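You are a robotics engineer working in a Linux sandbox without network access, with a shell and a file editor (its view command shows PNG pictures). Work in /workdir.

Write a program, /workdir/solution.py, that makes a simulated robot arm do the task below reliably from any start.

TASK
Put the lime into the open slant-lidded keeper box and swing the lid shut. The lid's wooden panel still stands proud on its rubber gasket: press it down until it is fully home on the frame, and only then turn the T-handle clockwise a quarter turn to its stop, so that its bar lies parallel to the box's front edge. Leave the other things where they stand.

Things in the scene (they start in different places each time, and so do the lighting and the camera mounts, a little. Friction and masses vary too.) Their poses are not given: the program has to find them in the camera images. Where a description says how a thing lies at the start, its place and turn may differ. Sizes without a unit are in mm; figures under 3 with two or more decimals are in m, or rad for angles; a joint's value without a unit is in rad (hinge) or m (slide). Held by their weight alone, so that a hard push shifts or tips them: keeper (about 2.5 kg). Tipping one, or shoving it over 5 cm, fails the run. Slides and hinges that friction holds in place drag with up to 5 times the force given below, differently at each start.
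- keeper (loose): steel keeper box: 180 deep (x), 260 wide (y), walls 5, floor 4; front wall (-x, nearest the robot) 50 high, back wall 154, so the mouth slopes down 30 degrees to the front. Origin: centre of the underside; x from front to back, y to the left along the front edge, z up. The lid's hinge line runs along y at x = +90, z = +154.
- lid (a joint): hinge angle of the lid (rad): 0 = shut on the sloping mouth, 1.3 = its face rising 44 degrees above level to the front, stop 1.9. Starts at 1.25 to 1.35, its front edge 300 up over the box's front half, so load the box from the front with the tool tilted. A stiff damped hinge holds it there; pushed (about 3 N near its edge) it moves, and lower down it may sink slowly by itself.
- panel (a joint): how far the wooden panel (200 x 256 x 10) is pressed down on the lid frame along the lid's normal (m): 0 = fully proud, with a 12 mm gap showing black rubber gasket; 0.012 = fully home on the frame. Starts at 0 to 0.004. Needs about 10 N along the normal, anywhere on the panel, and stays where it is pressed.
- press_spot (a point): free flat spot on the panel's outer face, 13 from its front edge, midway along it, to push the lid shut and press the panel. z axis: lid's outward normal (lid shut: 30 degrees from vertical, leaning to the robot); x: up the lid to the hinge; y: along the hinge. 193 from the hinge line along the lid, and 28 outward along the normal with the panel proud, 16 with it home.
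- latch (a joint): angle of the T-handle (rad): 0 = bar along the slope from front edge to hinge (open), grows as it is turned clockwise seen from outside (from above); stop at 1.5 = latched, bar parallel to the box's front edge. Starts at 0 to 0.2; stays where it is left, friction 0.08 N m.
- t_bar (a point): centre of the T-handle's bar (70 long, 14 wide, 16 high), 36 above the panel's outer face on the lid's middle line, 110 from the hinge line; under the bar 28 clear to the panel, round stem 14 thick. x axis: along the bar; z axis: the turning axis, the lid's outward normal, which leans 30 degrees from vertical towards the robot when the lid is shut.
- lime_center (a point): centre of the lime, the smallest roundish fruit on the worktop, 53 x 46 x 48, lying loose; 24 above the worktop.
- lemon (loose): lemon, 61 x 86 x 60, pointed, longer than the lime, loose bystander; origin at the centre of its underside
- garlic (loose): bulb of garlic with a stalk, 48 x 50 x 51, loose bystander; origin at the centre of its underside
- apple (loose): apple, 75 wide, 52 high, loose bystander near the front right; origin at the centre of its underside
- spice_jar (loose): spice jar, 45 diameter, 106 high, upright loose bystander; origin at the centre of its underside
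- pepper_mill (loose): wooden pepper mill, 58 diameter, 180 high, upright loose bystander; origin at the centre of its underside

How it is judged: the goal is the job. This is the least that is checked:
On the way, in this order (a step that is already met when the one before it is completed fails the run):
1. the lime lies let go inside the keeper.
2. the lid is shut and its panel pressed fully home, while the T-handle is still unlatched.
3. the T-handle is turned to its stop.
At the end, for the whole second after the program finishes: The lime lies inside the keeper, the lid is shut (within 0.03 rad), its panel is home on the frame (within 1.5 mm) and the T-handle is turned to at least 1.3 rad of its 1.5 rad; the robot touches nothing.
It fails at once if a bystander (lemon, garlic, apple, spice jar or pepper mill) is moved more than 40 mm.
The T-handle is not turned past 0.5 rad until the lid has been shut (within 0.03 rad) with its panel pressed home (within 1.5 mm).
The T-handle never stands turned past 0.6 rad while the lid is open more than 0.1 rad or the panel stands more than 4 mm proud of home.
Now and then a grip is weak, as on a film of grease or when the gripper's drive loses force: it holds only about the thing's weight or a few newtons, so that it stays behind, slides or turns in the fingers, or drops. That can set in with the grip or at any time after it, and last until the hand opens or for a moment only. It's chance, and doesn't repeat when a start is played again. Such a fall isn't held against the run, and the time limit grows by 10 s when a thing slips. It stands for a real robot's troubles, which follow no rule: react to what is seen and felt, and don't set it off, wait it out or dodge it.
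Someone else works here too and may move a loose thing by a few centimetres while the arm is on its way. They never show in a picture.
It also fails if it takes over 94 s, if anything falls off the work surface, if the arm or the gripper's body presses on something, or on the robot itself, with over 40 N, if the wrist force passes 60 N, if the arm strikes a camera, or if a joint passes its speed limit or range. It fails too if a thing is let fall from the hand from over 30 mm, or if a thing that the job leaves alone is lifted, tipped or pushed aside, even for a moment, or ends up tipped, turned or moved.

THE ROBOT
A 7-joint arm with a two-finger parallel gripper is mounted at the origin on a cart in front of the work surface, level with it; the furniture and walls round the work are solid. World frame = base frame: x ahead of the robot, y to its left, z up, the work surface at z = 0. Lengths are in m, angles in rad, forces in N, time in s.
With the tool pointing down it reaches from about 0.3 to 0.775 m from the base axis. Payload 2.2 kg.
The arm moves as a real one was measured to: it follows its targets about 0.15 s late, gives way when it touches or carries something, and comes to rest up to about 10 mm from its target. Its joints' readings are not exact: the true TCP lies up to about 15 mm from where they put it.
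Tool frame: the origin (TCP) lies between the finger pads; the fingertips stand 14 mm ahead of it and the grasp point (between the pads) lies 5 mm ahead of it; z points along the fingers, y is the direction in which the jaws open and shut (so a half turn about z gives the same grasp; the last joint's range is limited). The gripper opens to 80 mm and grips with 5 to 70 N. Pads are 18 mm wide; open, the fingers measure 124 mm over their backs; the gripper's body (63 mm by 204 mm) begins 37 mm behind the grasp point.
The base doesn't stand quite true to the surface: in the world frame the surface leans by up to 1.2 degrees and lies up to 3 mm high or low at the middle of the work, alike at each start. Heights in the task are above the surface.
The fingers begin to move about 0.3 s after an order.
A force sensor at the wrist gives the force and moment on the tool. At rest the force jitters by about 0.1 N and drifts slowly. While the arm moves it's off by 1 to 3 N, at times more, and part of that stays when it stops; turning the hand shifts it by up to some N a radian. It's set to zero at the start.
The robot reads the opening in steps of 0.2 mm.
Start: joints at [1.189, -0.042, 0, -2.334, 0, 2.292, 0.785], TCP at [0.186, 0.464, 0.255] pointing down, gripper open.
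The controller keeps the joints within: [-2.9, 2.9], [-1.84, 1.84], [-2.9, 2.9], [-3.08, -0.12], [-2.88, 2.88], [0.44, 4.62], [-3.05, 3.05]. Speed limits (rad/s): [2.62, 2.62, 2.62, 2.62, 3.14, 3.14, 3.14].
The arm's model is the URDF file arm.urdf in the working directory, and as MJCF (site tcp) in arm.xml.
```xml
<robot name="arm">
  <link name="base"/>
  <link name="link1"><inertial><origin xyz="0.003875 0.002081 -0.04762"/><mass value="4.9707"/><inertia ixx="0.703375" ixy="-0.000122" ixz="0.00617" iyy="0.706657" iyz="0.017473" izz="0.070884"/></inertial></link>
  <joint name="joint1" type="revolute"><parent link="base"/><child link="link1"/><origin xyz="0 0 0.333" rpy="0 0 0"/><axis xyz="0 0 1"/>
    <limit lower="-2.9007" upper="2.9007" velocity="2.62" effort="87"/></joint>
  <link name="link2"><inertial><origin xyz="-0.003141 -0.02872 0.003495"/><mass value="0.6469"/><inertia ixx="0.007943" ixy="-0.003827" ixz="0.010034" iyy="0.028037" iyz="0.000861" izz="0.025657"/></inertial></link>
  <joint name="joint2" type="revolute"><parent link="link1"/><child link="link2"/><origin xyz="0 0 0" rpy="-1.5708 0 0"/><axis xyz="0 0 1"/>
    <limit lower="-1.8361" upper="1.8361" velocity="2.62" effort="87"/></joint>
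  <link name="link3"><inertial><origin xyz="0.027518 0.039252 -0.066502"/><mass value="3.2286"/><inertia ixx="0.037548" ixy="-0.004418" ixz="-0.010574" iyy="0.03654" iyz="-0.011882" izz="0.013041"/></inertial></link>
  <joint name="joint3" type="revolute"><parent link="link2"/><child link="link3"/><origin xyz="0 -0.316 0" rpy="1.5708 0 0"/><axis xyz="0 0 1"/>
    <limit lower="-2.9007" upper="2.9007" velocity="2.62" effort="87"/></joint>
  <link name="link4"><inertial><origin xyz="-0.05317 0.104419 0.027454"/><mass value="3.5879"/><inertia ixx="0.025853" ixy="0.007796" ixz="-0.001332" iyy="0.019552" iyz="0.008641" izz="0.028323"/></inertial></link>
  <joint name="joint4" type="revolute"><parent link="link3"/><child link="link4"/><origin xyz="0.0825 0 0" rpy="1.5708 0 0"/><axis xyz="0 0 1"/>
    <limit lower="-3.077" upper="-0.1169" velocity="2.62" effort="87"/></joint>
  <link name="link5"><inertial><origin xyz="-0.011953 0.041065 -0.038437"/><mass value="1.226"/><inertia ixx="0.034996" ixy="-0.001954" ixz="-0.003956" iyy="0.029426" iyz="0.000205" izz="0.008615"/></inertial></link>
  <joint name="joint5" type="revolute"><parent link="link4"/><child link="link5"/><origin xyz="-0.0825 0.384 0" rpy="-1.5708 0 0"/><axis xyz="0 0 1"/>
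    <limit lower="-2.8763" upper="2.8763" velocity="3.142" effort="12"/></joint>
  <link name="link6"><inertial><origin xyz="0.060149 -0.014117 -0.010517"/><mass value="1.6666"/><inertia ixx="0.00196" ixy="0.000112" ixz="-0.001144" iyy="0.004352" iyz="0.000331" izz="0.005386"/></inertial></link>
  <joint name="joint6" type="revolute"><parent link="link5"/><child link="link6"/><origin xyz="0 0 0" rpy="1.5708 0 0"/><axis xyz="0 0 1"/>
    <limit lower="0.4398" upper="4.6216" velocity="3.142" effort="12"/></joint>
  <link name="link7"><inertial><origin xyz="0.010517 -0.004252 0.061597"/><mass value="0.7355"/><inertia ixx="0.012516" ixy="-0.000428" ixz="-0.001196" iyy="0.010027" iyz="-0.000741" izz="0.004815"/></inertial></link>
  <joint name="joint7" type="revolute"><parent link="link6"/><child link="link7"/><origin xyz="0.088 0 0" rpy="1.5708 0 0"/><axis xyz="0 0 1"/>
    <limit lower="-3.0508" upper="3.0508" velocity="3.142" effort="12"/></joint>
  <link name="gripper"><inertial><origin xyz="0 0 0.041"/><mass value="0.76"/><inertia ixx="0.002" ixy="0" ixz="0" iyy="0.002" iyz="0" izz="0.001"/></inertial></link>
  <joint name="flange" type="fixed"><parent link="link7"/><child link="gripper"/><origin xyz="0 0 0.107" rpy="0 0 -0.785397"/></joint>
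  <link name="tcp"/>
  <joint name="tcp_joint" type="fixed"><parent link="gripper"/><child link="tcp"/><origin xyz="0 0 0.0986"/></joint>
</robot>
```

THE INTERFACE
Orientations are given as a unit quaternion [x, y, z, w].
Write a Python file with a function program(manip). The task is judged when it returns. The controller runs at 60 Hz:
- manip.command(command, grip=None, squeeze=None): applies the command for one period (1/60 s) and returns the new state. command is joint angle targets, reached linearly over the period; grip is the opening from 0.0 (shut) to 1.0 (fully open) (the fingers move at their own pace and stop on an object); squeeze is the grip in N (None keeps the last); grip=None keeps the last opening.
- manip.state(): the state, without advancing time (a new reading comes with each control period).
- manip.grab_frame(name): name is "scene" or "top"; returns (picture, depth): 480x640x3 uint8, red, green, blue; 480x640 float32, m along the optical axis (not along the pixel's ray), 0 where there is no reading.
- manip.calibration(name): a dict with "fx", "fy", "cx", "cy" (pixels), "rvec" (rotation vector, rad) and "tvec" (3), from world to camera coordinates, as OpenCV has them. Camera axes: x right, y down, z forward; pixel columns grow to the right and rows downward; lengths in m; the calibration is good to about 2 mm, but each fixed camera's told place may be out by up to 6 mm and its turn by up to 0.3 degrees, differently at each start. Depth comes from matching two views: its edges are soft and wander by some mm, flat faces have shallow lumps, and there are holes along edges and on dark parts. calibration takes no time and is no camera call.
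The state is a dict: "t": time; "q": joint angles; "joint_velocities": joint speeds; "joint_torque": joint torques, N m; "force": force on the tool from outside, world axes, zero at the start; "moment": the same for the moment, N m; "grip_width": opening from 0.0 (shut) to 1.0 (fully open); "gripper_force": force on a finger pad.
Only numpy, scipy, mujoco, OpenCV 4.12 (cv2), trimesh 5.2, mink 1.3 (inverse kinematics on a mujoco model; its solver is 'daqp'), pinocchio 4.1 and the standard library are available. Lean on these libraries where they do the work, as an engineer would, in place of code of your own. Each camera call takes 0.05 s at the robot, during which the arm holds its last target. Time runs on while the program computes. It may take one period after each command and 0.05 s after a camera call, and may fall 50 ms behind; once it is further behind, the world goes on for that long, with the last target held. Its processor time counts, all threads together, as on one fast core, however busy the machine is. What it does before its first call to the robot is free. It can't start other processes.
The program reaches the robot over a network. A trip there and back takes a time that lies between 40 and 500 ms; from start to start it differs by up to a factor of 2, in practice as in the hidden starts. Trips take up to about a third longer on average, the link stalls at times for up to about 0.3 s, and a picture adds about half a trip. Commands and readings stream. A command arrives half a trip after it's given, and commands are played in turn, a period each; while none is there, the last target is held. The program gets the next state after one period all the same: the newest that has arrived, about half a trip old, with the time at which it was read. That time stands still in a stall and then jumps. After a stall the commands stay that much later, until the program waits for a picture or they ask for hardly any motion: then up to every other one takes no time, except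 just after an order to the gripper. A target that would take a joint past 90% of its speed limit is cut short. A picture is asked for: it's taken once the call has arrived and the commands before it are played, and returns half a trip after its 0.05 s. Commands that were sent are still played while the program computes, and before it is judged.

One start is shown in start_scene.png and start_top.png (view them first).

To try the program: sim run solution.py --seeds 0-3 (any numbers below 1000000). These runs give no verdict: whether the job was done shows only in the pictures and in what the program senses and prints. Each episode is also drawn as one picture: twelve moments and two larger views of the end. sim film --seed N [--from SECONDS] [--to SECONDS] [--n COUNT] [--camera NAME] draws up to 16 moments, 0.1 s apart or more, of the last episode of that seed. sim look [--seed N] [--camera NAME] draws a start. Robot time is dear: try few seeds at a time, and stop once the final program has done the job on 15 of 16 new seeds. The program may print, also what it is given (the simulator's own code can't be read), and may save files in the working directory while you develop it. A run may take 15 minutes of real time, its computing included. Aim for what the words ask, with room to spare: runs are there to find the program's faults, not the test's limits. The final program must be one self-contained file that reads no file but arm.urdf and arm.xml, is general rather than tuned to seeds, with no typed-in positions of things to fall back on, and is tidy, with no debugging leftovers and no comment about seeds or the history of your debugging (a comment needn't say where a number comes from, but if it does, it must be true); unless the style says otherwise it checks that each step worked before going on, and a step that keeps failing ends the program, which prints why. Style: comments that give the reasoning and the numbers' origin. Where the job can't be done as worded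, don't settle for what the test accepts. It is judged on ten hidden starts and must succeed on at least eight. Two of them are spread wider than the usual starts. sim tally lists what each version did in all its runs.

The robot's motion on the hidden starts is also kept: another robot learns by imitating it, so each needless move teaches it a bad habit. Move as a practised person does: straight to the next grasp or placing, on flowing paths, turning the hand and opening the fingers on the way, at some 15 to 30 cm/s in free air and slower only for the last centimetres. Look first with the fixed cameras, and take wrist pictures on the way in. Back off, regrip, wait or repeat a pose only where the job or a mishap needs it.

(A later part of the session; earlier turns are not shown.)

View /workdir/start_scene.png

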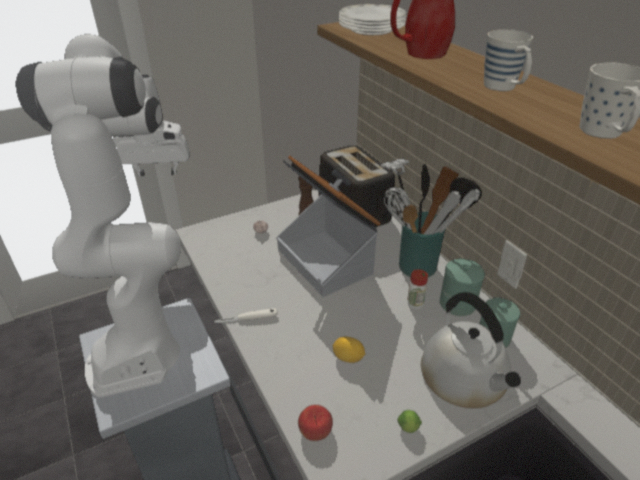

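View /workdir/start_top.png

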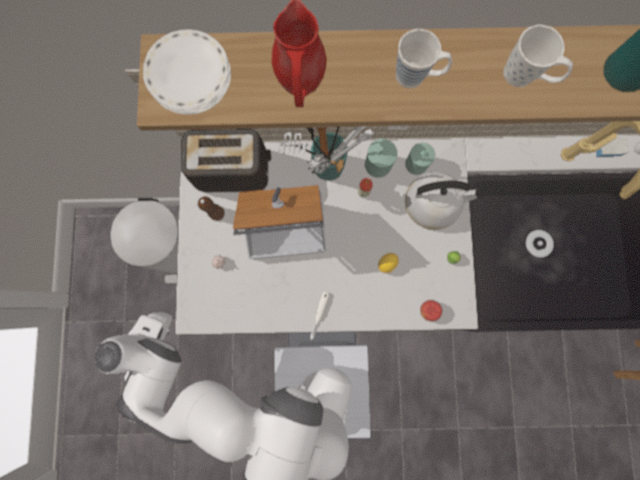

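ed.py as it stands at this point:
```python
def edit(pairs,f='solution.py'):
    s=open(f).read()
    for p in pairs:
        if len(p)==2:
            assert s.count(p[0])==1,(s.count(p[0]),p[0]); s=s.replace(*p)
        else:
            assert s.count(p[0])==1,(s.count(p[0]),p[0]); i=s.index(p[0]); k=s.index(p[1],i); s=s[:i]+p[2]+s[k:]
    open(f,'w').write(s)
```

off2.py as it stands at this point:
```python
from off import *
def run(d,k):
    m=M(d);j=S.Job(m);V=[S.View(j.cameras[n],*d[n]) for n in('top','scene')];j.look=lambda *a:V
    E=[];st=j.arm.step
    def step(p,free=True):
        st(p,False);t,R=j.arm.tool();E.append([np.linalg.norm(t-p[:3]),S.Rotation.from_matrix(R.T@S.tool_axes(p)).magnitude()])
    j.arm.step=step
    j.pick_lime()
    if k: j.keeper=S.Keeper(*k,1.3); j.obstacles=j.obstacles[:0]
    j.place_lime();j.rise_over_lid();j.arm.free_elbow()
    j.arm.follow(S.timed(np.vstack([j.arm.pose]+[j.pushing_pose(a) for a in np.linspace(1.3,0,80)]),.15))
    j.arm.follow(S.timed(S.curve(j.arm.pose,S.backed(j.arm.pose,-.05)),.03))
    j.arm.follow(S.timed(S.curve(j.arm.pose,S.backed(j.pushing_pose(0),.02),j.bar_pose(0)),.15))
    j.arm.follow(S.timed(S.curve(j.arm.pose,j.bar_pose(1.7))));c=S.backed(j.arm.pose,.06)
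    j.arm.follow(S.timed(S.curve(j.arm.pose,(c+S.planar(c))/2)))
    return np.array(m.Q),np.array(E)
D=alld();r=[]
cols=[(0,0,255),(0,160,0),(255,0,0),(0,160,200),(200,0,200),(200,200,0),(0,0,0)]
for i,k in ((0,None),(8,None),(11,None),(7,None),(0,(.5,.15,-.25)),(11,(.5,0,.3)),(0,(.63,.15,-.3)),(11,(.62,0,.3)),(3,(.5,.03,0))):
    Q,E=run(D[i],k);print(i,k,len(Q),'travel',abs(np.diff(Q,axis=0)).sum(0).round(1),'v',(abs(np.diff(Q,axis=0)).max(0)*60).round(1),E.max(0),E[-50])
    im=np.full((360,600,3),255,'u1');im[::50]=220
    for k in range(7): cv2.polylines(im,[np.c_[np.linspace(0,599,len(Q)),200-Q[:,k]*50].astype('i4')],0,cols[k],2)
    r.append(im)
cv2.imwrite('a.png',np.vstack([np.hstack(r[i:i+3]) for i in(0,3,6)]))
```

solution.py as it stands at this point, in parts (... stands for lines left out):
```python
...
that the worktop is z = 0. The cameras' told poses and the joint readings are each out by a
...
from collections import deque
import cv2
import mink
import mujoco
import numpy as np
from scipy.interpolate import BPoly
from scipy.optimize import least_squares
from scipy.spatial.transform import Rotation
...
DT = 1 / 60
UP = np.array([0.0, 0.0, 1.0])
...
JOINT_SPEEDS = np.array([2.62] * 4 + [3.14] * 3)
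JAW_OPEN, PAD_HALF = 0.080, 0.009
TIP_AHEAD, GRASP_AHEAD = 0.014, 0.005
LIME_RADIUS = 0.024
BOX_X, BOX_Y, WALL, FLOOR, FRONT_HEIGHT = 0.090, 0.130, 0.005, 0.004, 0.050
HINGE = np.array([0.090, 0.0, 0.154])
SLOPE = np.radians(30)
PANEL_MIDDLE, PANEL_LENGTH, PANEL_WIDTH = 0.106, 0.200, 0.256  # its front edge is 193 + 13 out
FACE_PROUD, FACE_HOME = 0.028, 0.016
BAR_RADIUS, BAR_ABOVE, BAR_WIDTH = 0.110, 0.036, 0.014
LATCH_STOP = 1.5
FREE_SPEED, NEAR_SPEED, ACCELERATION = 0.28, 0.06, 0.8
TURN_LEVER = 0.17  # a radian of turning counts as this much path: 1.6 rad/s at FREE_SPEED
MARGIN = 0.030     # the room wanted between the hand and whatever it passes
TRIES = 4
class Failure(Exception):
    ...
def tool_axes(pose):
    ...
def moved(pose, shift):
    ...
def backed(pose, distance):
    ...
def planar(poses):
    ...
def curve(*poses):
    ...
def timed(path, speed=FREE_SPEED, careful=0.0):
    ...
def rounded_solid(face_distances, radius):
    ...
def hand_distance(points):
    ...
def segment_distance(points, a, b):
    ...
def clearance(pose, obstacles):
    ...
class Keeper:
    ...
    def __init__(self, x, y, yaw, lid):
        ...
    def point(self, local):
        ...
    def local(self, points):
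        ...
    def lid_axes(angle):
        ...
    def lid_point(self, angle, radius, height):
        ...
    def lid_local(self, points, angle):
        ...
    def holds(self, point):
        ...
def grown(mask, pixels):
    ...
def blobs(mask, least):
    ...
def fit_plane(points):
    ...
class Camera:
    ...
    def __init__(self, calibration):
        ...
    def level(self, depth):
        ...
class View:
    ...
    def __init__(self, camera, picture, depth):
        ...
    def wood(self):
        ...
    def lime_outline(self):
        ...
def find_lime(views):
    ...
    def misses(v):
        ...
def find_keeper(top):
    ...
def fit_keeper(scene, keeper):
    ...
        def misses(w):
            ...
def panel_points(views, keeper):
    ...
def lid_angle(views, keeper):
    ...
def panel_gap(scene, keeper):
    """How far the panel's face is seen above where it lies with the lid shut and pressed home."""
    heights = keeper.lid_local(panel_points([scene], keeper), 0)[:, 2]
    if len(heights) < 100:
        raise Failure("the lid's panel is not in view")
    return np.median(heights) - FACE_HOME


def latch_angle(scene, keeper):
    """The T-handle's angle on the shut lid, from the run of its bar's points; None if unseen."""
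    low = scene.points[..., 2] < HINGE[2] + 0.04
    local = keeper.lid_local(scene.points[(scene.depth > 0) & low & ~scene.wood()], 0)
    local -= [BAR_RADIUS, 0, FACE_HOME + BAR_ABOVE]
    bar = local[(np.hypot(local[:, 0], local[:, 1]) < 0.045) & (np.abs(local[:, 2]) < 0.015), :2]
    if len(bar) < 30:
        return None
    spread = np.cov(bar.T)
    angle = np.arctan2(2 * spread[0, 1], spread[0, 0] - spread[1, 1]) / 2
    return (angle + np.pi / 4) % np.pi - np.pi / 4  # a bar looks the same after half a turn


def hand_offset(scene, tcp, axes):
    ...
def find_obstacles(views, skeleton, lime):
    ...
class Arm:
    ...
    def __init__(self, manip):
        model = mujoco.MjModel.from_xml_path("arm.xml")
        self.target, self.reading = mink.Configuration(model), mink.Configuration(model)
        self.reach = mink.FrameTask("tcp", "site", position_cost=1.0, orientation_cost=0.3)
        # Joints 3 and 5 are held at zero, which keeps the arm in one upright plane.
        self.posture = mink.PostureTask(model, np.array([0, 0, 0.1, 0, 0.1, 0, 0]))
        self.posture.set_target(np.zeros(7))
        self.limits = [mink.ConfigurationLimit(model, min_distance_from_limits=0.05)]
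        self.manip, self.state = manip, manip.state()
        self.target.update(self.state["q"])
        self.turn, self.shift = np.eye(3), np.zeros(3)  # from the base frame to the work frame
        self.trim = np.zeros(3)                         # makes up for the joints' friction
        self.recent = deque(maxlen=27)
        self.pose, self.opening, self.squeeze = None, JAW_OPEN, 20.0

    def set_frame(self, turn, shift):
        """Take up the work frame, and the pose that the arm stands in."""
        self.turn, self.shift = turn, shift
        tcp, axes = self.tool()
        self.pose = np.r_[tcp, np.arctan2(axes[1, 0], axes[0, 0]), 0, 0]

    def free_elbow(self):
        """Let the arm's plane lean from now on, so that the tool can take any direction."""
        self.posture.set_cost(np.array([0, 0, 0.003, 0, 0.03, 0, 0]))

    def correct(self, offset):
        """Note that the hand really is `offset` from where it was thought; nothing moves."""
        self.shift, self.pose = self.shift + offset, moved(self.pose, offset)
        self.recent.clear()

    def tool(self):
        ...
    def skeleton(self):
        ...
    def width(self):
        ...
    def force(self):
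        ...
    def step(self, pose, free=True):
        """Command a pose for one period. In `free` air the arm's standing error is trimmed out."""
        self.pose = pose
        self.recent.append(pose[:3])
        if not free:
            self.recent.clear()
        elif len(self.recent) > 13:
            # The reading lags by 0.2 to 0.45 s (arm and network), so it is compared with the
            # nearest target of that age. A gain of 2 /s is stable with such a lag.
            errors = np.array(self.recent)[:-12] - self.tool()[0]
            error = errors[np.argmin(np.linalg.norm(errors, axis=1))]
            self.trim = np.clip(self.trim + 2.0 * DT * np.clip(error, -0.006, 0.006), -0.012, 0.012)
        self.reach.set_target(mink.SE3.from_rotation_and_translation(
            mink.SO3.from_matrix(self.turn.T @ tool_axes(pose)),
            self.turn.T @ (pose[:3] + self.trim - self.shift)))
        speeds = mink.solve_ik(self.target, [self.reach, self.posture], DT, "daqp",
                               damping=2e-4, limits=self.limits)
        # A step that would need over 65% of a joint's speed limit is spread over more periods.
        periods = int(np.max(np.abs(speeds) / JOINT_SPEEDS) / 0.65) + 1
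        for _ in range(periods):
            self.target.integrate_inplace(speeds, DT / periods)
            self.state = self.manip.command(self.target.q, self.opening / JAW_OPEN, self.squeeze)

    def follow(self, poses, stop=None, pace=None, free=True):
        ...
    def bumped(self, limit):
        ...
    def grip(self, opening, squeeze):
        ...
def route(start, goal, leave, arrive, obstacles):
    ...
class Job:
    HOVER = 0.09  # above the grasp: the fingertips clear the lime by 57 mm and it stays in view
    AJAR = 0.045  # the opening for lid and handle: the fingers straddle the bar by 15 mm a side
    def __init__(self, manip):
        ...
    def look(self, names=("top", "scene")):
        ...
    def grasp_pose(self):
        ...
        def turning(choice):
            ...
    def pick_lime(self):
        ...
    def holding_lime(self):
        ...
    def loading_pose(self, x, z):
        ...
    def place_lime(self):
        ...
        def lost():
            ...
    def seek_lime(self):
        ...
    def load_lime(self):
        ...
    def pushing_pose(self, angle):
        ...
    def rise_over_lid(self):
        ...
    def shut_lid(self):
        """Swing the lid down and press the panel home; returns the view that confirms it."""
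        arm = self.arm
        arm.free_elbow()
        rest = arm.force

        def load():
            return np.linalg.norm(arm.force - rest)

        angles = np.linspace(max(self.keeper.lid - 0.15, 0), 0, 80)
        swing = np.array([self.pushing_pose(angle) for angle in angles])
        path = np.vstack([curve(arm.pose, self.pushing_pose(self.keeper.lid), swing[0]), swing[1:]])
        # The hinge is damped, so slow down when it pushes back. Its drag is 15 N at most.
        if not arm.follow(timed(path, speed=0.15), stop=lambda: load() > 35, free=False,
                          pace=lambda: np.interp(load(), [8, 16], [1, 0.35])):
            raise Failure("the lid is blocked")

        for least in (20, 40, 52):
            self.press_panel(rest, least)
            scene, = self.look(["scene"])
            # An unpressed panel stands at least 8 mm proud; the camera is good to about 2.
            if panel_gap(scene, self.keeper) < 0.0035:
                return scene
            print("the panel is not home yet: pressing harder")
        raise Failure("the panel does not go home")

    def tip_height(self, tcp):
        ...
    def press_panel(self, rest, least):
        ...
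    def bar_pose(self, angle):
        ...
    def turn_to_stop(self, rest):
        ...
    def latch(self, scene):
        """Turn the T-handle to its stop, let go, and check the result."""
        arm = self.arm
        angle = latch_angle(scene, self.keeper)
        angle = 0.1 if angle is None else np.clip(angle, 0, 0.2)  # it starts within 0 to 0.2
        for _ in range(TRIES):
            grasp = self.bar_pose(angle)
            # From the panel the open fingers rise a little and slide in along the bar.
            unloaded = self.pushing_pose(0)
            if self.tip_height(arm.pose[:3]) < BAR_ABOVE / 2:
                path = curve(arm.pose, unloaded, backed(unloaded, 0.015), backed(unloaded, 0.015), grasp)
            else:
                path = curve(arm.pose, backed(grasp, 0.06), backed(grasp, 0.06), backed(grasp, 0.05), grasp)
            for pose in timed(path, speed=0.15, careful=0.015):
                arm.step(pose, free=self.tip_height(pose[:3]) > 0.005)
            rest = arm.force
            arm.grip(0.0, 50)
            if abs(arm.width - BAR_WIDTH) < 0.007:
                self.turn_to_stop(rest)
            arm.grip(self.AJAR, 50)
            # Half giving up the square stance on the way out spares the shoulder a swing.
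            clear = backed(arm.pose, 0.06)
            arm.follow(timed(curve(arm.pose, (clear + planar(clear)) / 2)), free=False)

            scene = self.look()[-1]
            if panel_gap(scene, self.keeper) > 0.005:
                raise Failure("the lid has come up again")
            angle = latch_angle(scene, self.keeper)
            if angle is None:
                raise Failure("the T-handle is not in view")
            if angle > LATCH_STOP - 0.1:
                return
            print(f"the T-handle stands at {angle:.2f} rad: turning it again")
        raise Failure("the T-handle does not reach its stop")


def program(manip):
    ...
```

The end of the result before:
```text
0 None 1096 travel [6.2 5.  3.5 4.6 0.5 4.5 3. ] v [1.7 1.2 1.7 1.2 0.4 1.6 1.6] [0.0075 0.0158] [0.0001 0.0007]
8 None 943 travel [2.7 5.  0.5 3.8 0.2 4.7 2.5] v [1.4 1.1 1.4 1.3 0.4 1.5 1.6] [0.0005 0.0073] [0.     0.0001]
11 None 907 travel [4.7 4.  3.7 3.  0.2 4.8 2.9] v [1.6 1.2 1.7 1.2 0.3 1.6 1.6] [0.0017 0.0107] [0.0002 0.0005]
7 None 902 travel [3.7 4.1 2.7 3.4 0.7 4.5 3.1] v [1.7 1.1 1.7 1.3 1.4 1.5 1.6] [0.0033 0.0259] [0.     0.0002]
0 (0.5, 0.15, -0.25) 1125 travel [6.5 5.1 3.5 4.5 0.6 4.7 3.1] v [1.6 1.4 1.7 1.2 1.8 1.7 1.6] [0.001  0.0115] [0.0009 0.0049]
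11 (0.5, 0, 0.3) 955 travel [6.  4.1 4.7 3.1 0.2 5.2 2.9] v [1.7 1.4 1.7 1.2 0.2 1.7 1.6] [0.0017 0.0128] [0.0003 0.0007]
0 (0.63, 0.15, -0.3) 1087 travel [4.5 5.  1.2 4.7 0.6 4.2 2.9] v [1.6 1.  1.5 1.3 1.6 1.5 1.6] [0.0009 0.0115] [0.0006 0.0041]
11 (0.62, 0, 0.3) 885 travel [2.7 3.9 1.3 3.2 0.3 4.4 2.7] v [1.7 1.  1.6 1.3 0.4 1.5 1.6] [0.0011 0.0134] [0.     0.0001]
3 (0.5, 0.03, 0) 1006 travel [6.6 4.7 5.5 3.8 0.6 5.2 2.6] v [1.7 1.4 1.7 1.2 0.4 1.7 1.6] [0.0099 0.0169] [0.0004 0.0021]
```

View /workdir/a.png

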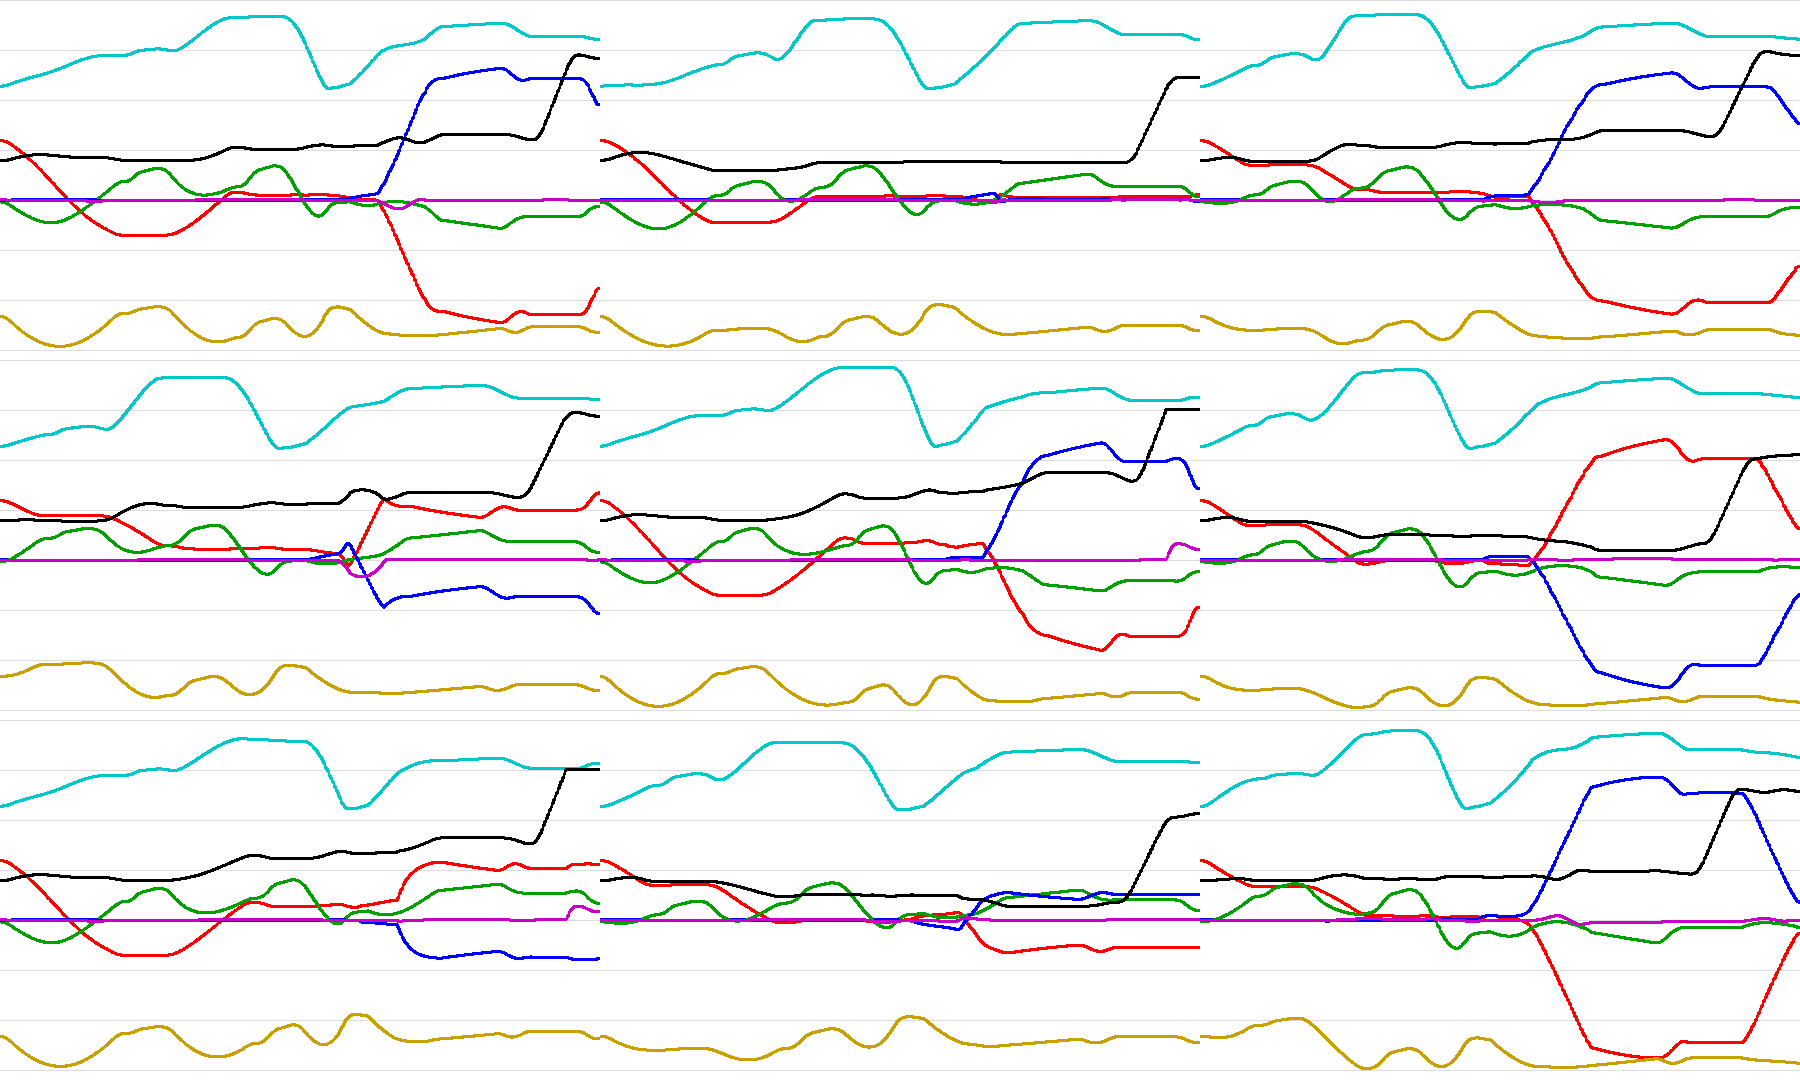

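```bash
cd /workdir; python - <<'E'
from ed import edit
edit([
('        # Joints 3 and 5 are held','        self.limits =','''        # Joints 3 and 5 are held at zero, which keeps the arm in one upright plane. At the
        # shut lid the tool must be square to the panel, and joint 3 is let go: the plane leans.
        self.held = mink.PostureTask(model, np.array([0, 0, 0.2, 0, 0.2, 0, 0]))
        self.loose = mink.PostureTask(model, np.array([0, 0, 0.003, 0, 0.03, 0, 0]))
        self.held.set_target(np.zeros(7))
        self.loose.set_target(np.zeros(7))
        self.posture, self.leaning = self.held, deque()
'''),
('    def free_elbow','    def correct(','''    def joint_speeds(self, configuration, pose, posture, damping=2e-4):
        """The joint speeds that bring a configuration to the pose in one period."""
        self.reach.set_target(mink.SE3.from_rotation_and_translation(
            mink.SO3.from_matrix(self.turn.T @ tool_axes(pose)),
            self.turn.T @ (pose[:3] + self.trim - self.shift)))
        return mink.solve_ik(configuration, [self.reach, posture], DT, "daqp",
                             damping=damping, limits=self.limits)

    def lean_towards(self, pose, periods):
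        """Over the coming periods, ease joint 3 to where this pose will need it."""
        trial = mink.Configuration(self.target.model, self.target.q)
        # Solving upright first picks the shoulder's nearer solution of the two.
        for goal, posture in [(planar(pose), self.held)] * 10 + [(pose, self.loose)] * 12:
            trial.integrate_inplace(self.joint_speeds(trial, goal, posture, 0.003), DT)
        self.leaning.extend(trial.q[2] * np.sin(np.linspace(0, np.pi / 2, periods)) ** 2)

    def free_elbow(self):
        self.posture = self.loose

'''),
('''        self.reach.set_target(mink.SE3.from_rotation_and_translation(
            mink.SO3.from_matrix(self.turn.T @ tool_axes(pose)),
            self.turn.T @ (pose[:3] + self.trim - self.shift)))
        speeds =''','        # A step that would','''        if self.leaning:
            self.held.set_target(np.array([0, 0, self.leaning.popleft(), 0, 0, 0, 0]))
        speeds = self.joint_speeds(self.target, pose, self.posture)
'''),
('''        arm.free_elbow()
        rest = arm.force
''','''        rest = arm.force
'''),
('''        # The hinge is damped''','''        poses = timed(path, speed=0.15)
        arm.lean_towards(poses[-1], len(poses))
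        # The hinge is damped'''),
('arm.follow(timed(path, speed=0.15), stop','arm.follow(poses, stop'),
('''        for least in (20''','''        arm.free_elbow()
        for least in (20'''),
])
edit([('j.arm.free_elbow()','j.arm.lean_towards(j.pushing_pose(0),125)'),("    j.arm.follow(S.timed(S.curve(j.arm.pose,S.backed(j.arm.pose,-.05","    j.arm.free_elbow();j.arm.follow(S.timed(S.curve(j.arm.pose,S.backed(j.arm.pose,-.05")],'off2.py')
E
OMP_NUM_THREADS=1 python off2.py
cat > tail.txt <<'E'

# ---- development logging
import pickle, sys
np.set_printoptions(precision=1,suppress=True,linewidth=170)
_program=program
class _M:
    def __init__(s,m): s.m=m; s.log=[]; s.frames=[]; s.job=None
    def state(s): return s.m.state()
    def calibration(s,n): return s.m.calibration(n)
    def grab_frame(s,n):
        f=s.m.grab_frame(n); s.frames.append((n,f,s.m.state())); return f
    def command(s,q,g,sq):
        st=s.m.command(q,g,sq); a=s.job.arm; f=sys._getframe(2); nm=f.f_code.co_name
        if nm=='follow': nm=f.f_back.f_code.co_name
        s.log.append((nm,st,a.pose.copy(),a.trim.copy(),a.shift.copy(),g,np.array(q))); return st
_look=Job.look;_init=Job.__init__
def _i(s,m): m.job=s; _init(s,m); print('start keeper',s.keeper.origin[:2]*1e3,'%.3f lid %.2f'%(s.keeper.yaw,s.keeper.lid),'lime',s.lime[:2]*1e3)
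def _l(s,*a):
    sh=s.arm.shift.copy(); v=_look(s,*a)
    print('%.1f'%s.arm.state['t'],sys._getframe(1).f_code.co_name,'dhand',(s.arm.shift-sh)*1e3,'keeper',s.keeper.origin[:2]*1e3,'%.3f'%s.keeper.yaw,'err',(s.arm.tool()[0]-s.arm.pose[:3])*1e3); return v
Job.look=_l;Job.__init__=_i
_g=Arm.grip
def _gr(s,*a):
    t=s.state['t'];_g(s,*a); print('%.1f grip %.2fs w %.1f'%(t,s.state['t']-t,s.width*1e3),'err',(s.tool()[0]-s.pose[:3])*1e3,'F',s.force,'ang',s.pose[3:].round(2).tolist())
Arm.grip=_gr
def _w(n,k):
    f=globals()[n]
    def g(*a):
        r=f(*a)
        if sys._getframe(1).f_code.co_name!='__init__': print('      ',n,None if r is None else np.round(r*k,2))
        return r
    globals()[n]=g
for _n,_k in(('find_lime',1e3),('panel_gap',1e3),('latch_angle',1),('lid_angle',1)): _w(_n,_k)
def program(manip):
    m=_M(manip)
    try: _program(m)
    finally:
        j=m.job; h=abs(int(m.calibration('top')['tvec'][0]*1e7)); print('log',h)
        pickle.dump(dict(log=m.log,frames=m.frames,turn=j.arm.turn,keeper=(*j.keeper.origin[:2],j.keeper.yaw,j.keeper.lid),cal={n:m.calibration(n) for n in j.cameras},cams={n:(c.axes,c.place) for n,c in j.cameras.items()}),open(f'data/r_{h}.pkl','wb'))
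E
cat solution.py tail.txt > dev.py; sim run dev.py --seeds 0-1
```

```text
0 None 1042 travel [4.7 5.1 1.7 4.5 0.2 4.6 2.8] v [1.6 1.2 1.6 1.2 1.  1.6 1.6] [0.0068 0.043 ] [0.     0.0003]
8 None 943 travel [2.3 5.  0.1 3.8 0.1 4.7 2.5] v [0.8 1.1 0.2 1.3 0.1 1.5 1.6] [0.0005 0.0087] [0.     0.0001]
11 None 866 travel [3.4 4.1 2.1 3.  0.2 4.8 2.9] v [1.5 1.2 1.5 1.2 1.4 1.6 1.6] [0.0116 0.0636] [0.0001 0.0003]
7 None 863 travel [2.7 4.1 1.5 3.4 0.1 4.5 2.8] v [1.6 1.1 1.3 1.3 0.6 1.5 1.6] [0.006  0.0348] [0.     0.0002]
0 (0.5, 0.15, -0.25) 1093 travel [5.9 5.4 2.4 4.5 0.6 4.9 3.2] v [1.6 1.4 1.7 1.2 1.8 1.7 1.6] [0.0245 0.0872] [0.0008 0.005 ]
11 (0.5, 0, 0.3) 917 travel [4.7 4.3 3.1 3.1 0.4 5.3 2.8] v [1.7 1.4 1.7 1.2 1.2 1.7 1.6] [0.0115 0.0708] [0.0001 0.0003]
0 (0.63, 0.15, -0.3) 1087 travel [4.6 5.  1.2 4.7 0.5 4.2 2.9] v [0.7 1.  0.6 1.3 1.6 1.5 1.6] [0.004  0.0305] [0.0006 0.0041]
11 (0.62, 0, 0.3) 876 travel [2.4 3.9 0.9 3.2 0.1 4.4 2.6] v [1.5 1.  1.3 1.3 0.2 1.5 1.6] [0.0025 0.025 ] [0.     0.0001]
3 (0.5, 0.03, 0) 944 travel [4.2 4.7 3.1 3.8 0.5 5.2 2.4] v [1.7 1.4 1.7 1.2 0.7 1.7 1.6] [0.0088 0.0391] [0.0001 0.0006]
seed 0: ran (23.95 s, 0.35 s of it while the program computed)
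  peaks (forces smoothed over 0.04 s; joint_speed as a share of its limit): {'wrist_N': 22.25, 'joint_speed': 0.56}
  printed:
    start keeper [570.5  41.9] -0.186 lid 1.32 lime [ 455.8 -399.9]
    4.6 pick_lime dhand [-0.5  8.1 -3.2] keeper [569.4  41.3] -0.175 err [ 4.1  4.6 -6.6]
           find_lime [ 455.2 -401.    24. ]
    5.6 grip 0.87s w 43.2 err [ 3.1 -1.3  1. ] F [ 2.6 -6.1  0.8] ang [-0.72, 0.25, 0.0]
    8.9 place_lime dhand [-11.8  -7.9   4.2] keeper [569.7  42. ] -0.200 err [-10.9  -4.2   7.8]
    10.1 grip 0.72s w 67.4 err [-1.6  0.6  5.2] F [ 2.7 -3.8  2.4] ang [0.09, 0.63, 0.23]
    13.1 load_lime dhand [ 6.6  4.7 -5.7] keeper [570.   41.5] -0.185 err [ -3.3   2.6 -15.7]
           lid_angle 1.32
           find_lime [587.1  53.3  24. ]
    16.5 shut_lid dhand [-1.2 -1.8  1.6] keeper [570.1  41.6] -0.178 err [-16.4   2.5   6.5]
           panel_gap -1.11
           latch_angle 0.12
    17.6 grip 0.90s w 13.7 err [-5.9  5.1 -6.8] F [ 3.2 -1.1  1.9] ang [-0.18, 0.52, 0.12]
    20.8 grip 0.73s w 42.6 err [-5.   1.4 -6.3] F [-1.  -8.1  0.3] ang [-0.18, 0.52, 1.66]
    22.5 latch dhand [4.2 0.6 2. ] keeper [569.1  36. ] -0.228 err [-6.   0.9 -4.8]
           panel_gap -0.93
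           latch_angle 1.51
    done: the lime is in the keeper, the panel is home and the T-handle is latched
    log 83100
seed 1: ran (25.34 s, 0.37 s of it while the program computed)
  peaks (forces smoothed over 0.04 s; joint_speed as a share of its limit): {'wrist_N': 52.77, 'joint_speed': 0.48}
  printed:
    start keeper [570.  127.2] 0.193 lid 1.31 lime [ 434.9 -152.1]
    3.7 pick_lime dhand [-0.2  7.   3.5] keeper [574.5 130.6] 0.130 err [ 2.3  5.3 -7.5]
           find_lime [ 434.6 -152.2   24. ]
    4.7 grip 0.88s w 43.0 err [ 3.  -0.2 -0.7] F [-3.5  0.7  0.9] ang [-0.34, 0.0, -0.2]
    7.5 place_lime dhand [-10.5  -7.9   3. ] keeper [569.8 127.6] 0.186 err [-9.  -2.6  2.6]
    8.7 grip 0.67s w 67.1 err [-0.5  0.1  3.9] F [-3.9 -0.5 -1.2] ang [0.22, 0.61, 0.03]
    11.6 load_lime dhand [10.   6.5 -4.2] keeper [570.  127.8] 0.193 err [ -3.7   0.9 -18.4]
           lid_angle 1.25
           find_lime [549.5 135.4  24. ]
    18.1 shut_lid dhand [-4.2 -2.7  0.3] keeper [611.7 137.6] 0.179 err [-5.8  0.1 46. ]
           panel_gap 0.38
           latch_angle -0.03
    19.5 grip 0.83s w 13.4 err [-7.2  1.8 -8.2] F [-4.4  2.3 -1.1] ang [0.18, 0.52, 0.0]
    22.3 grip 0.73s w 42.3 err [-7.3 -1.9 -5.3] F [-5.1  3.9 -1.4] ang [0.18, 0.52, 1.6]
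    23.9 latch dhand [ 3.1  0.8 -1.4] keeper [609.1 133.9] 0.160 err [-3.5 -0.8 -4.2]
           panel_gap -0.41
           latch_angle 1.5
    done: the lime is in the keeper, the panel is home and the T-handle is latched
    log 8061
seed 0 drawn, picture: /workdir/pics/film_15_0.png
seed 1 drawn, picture: /workdir/pics/film_15_1.png
2 run
```

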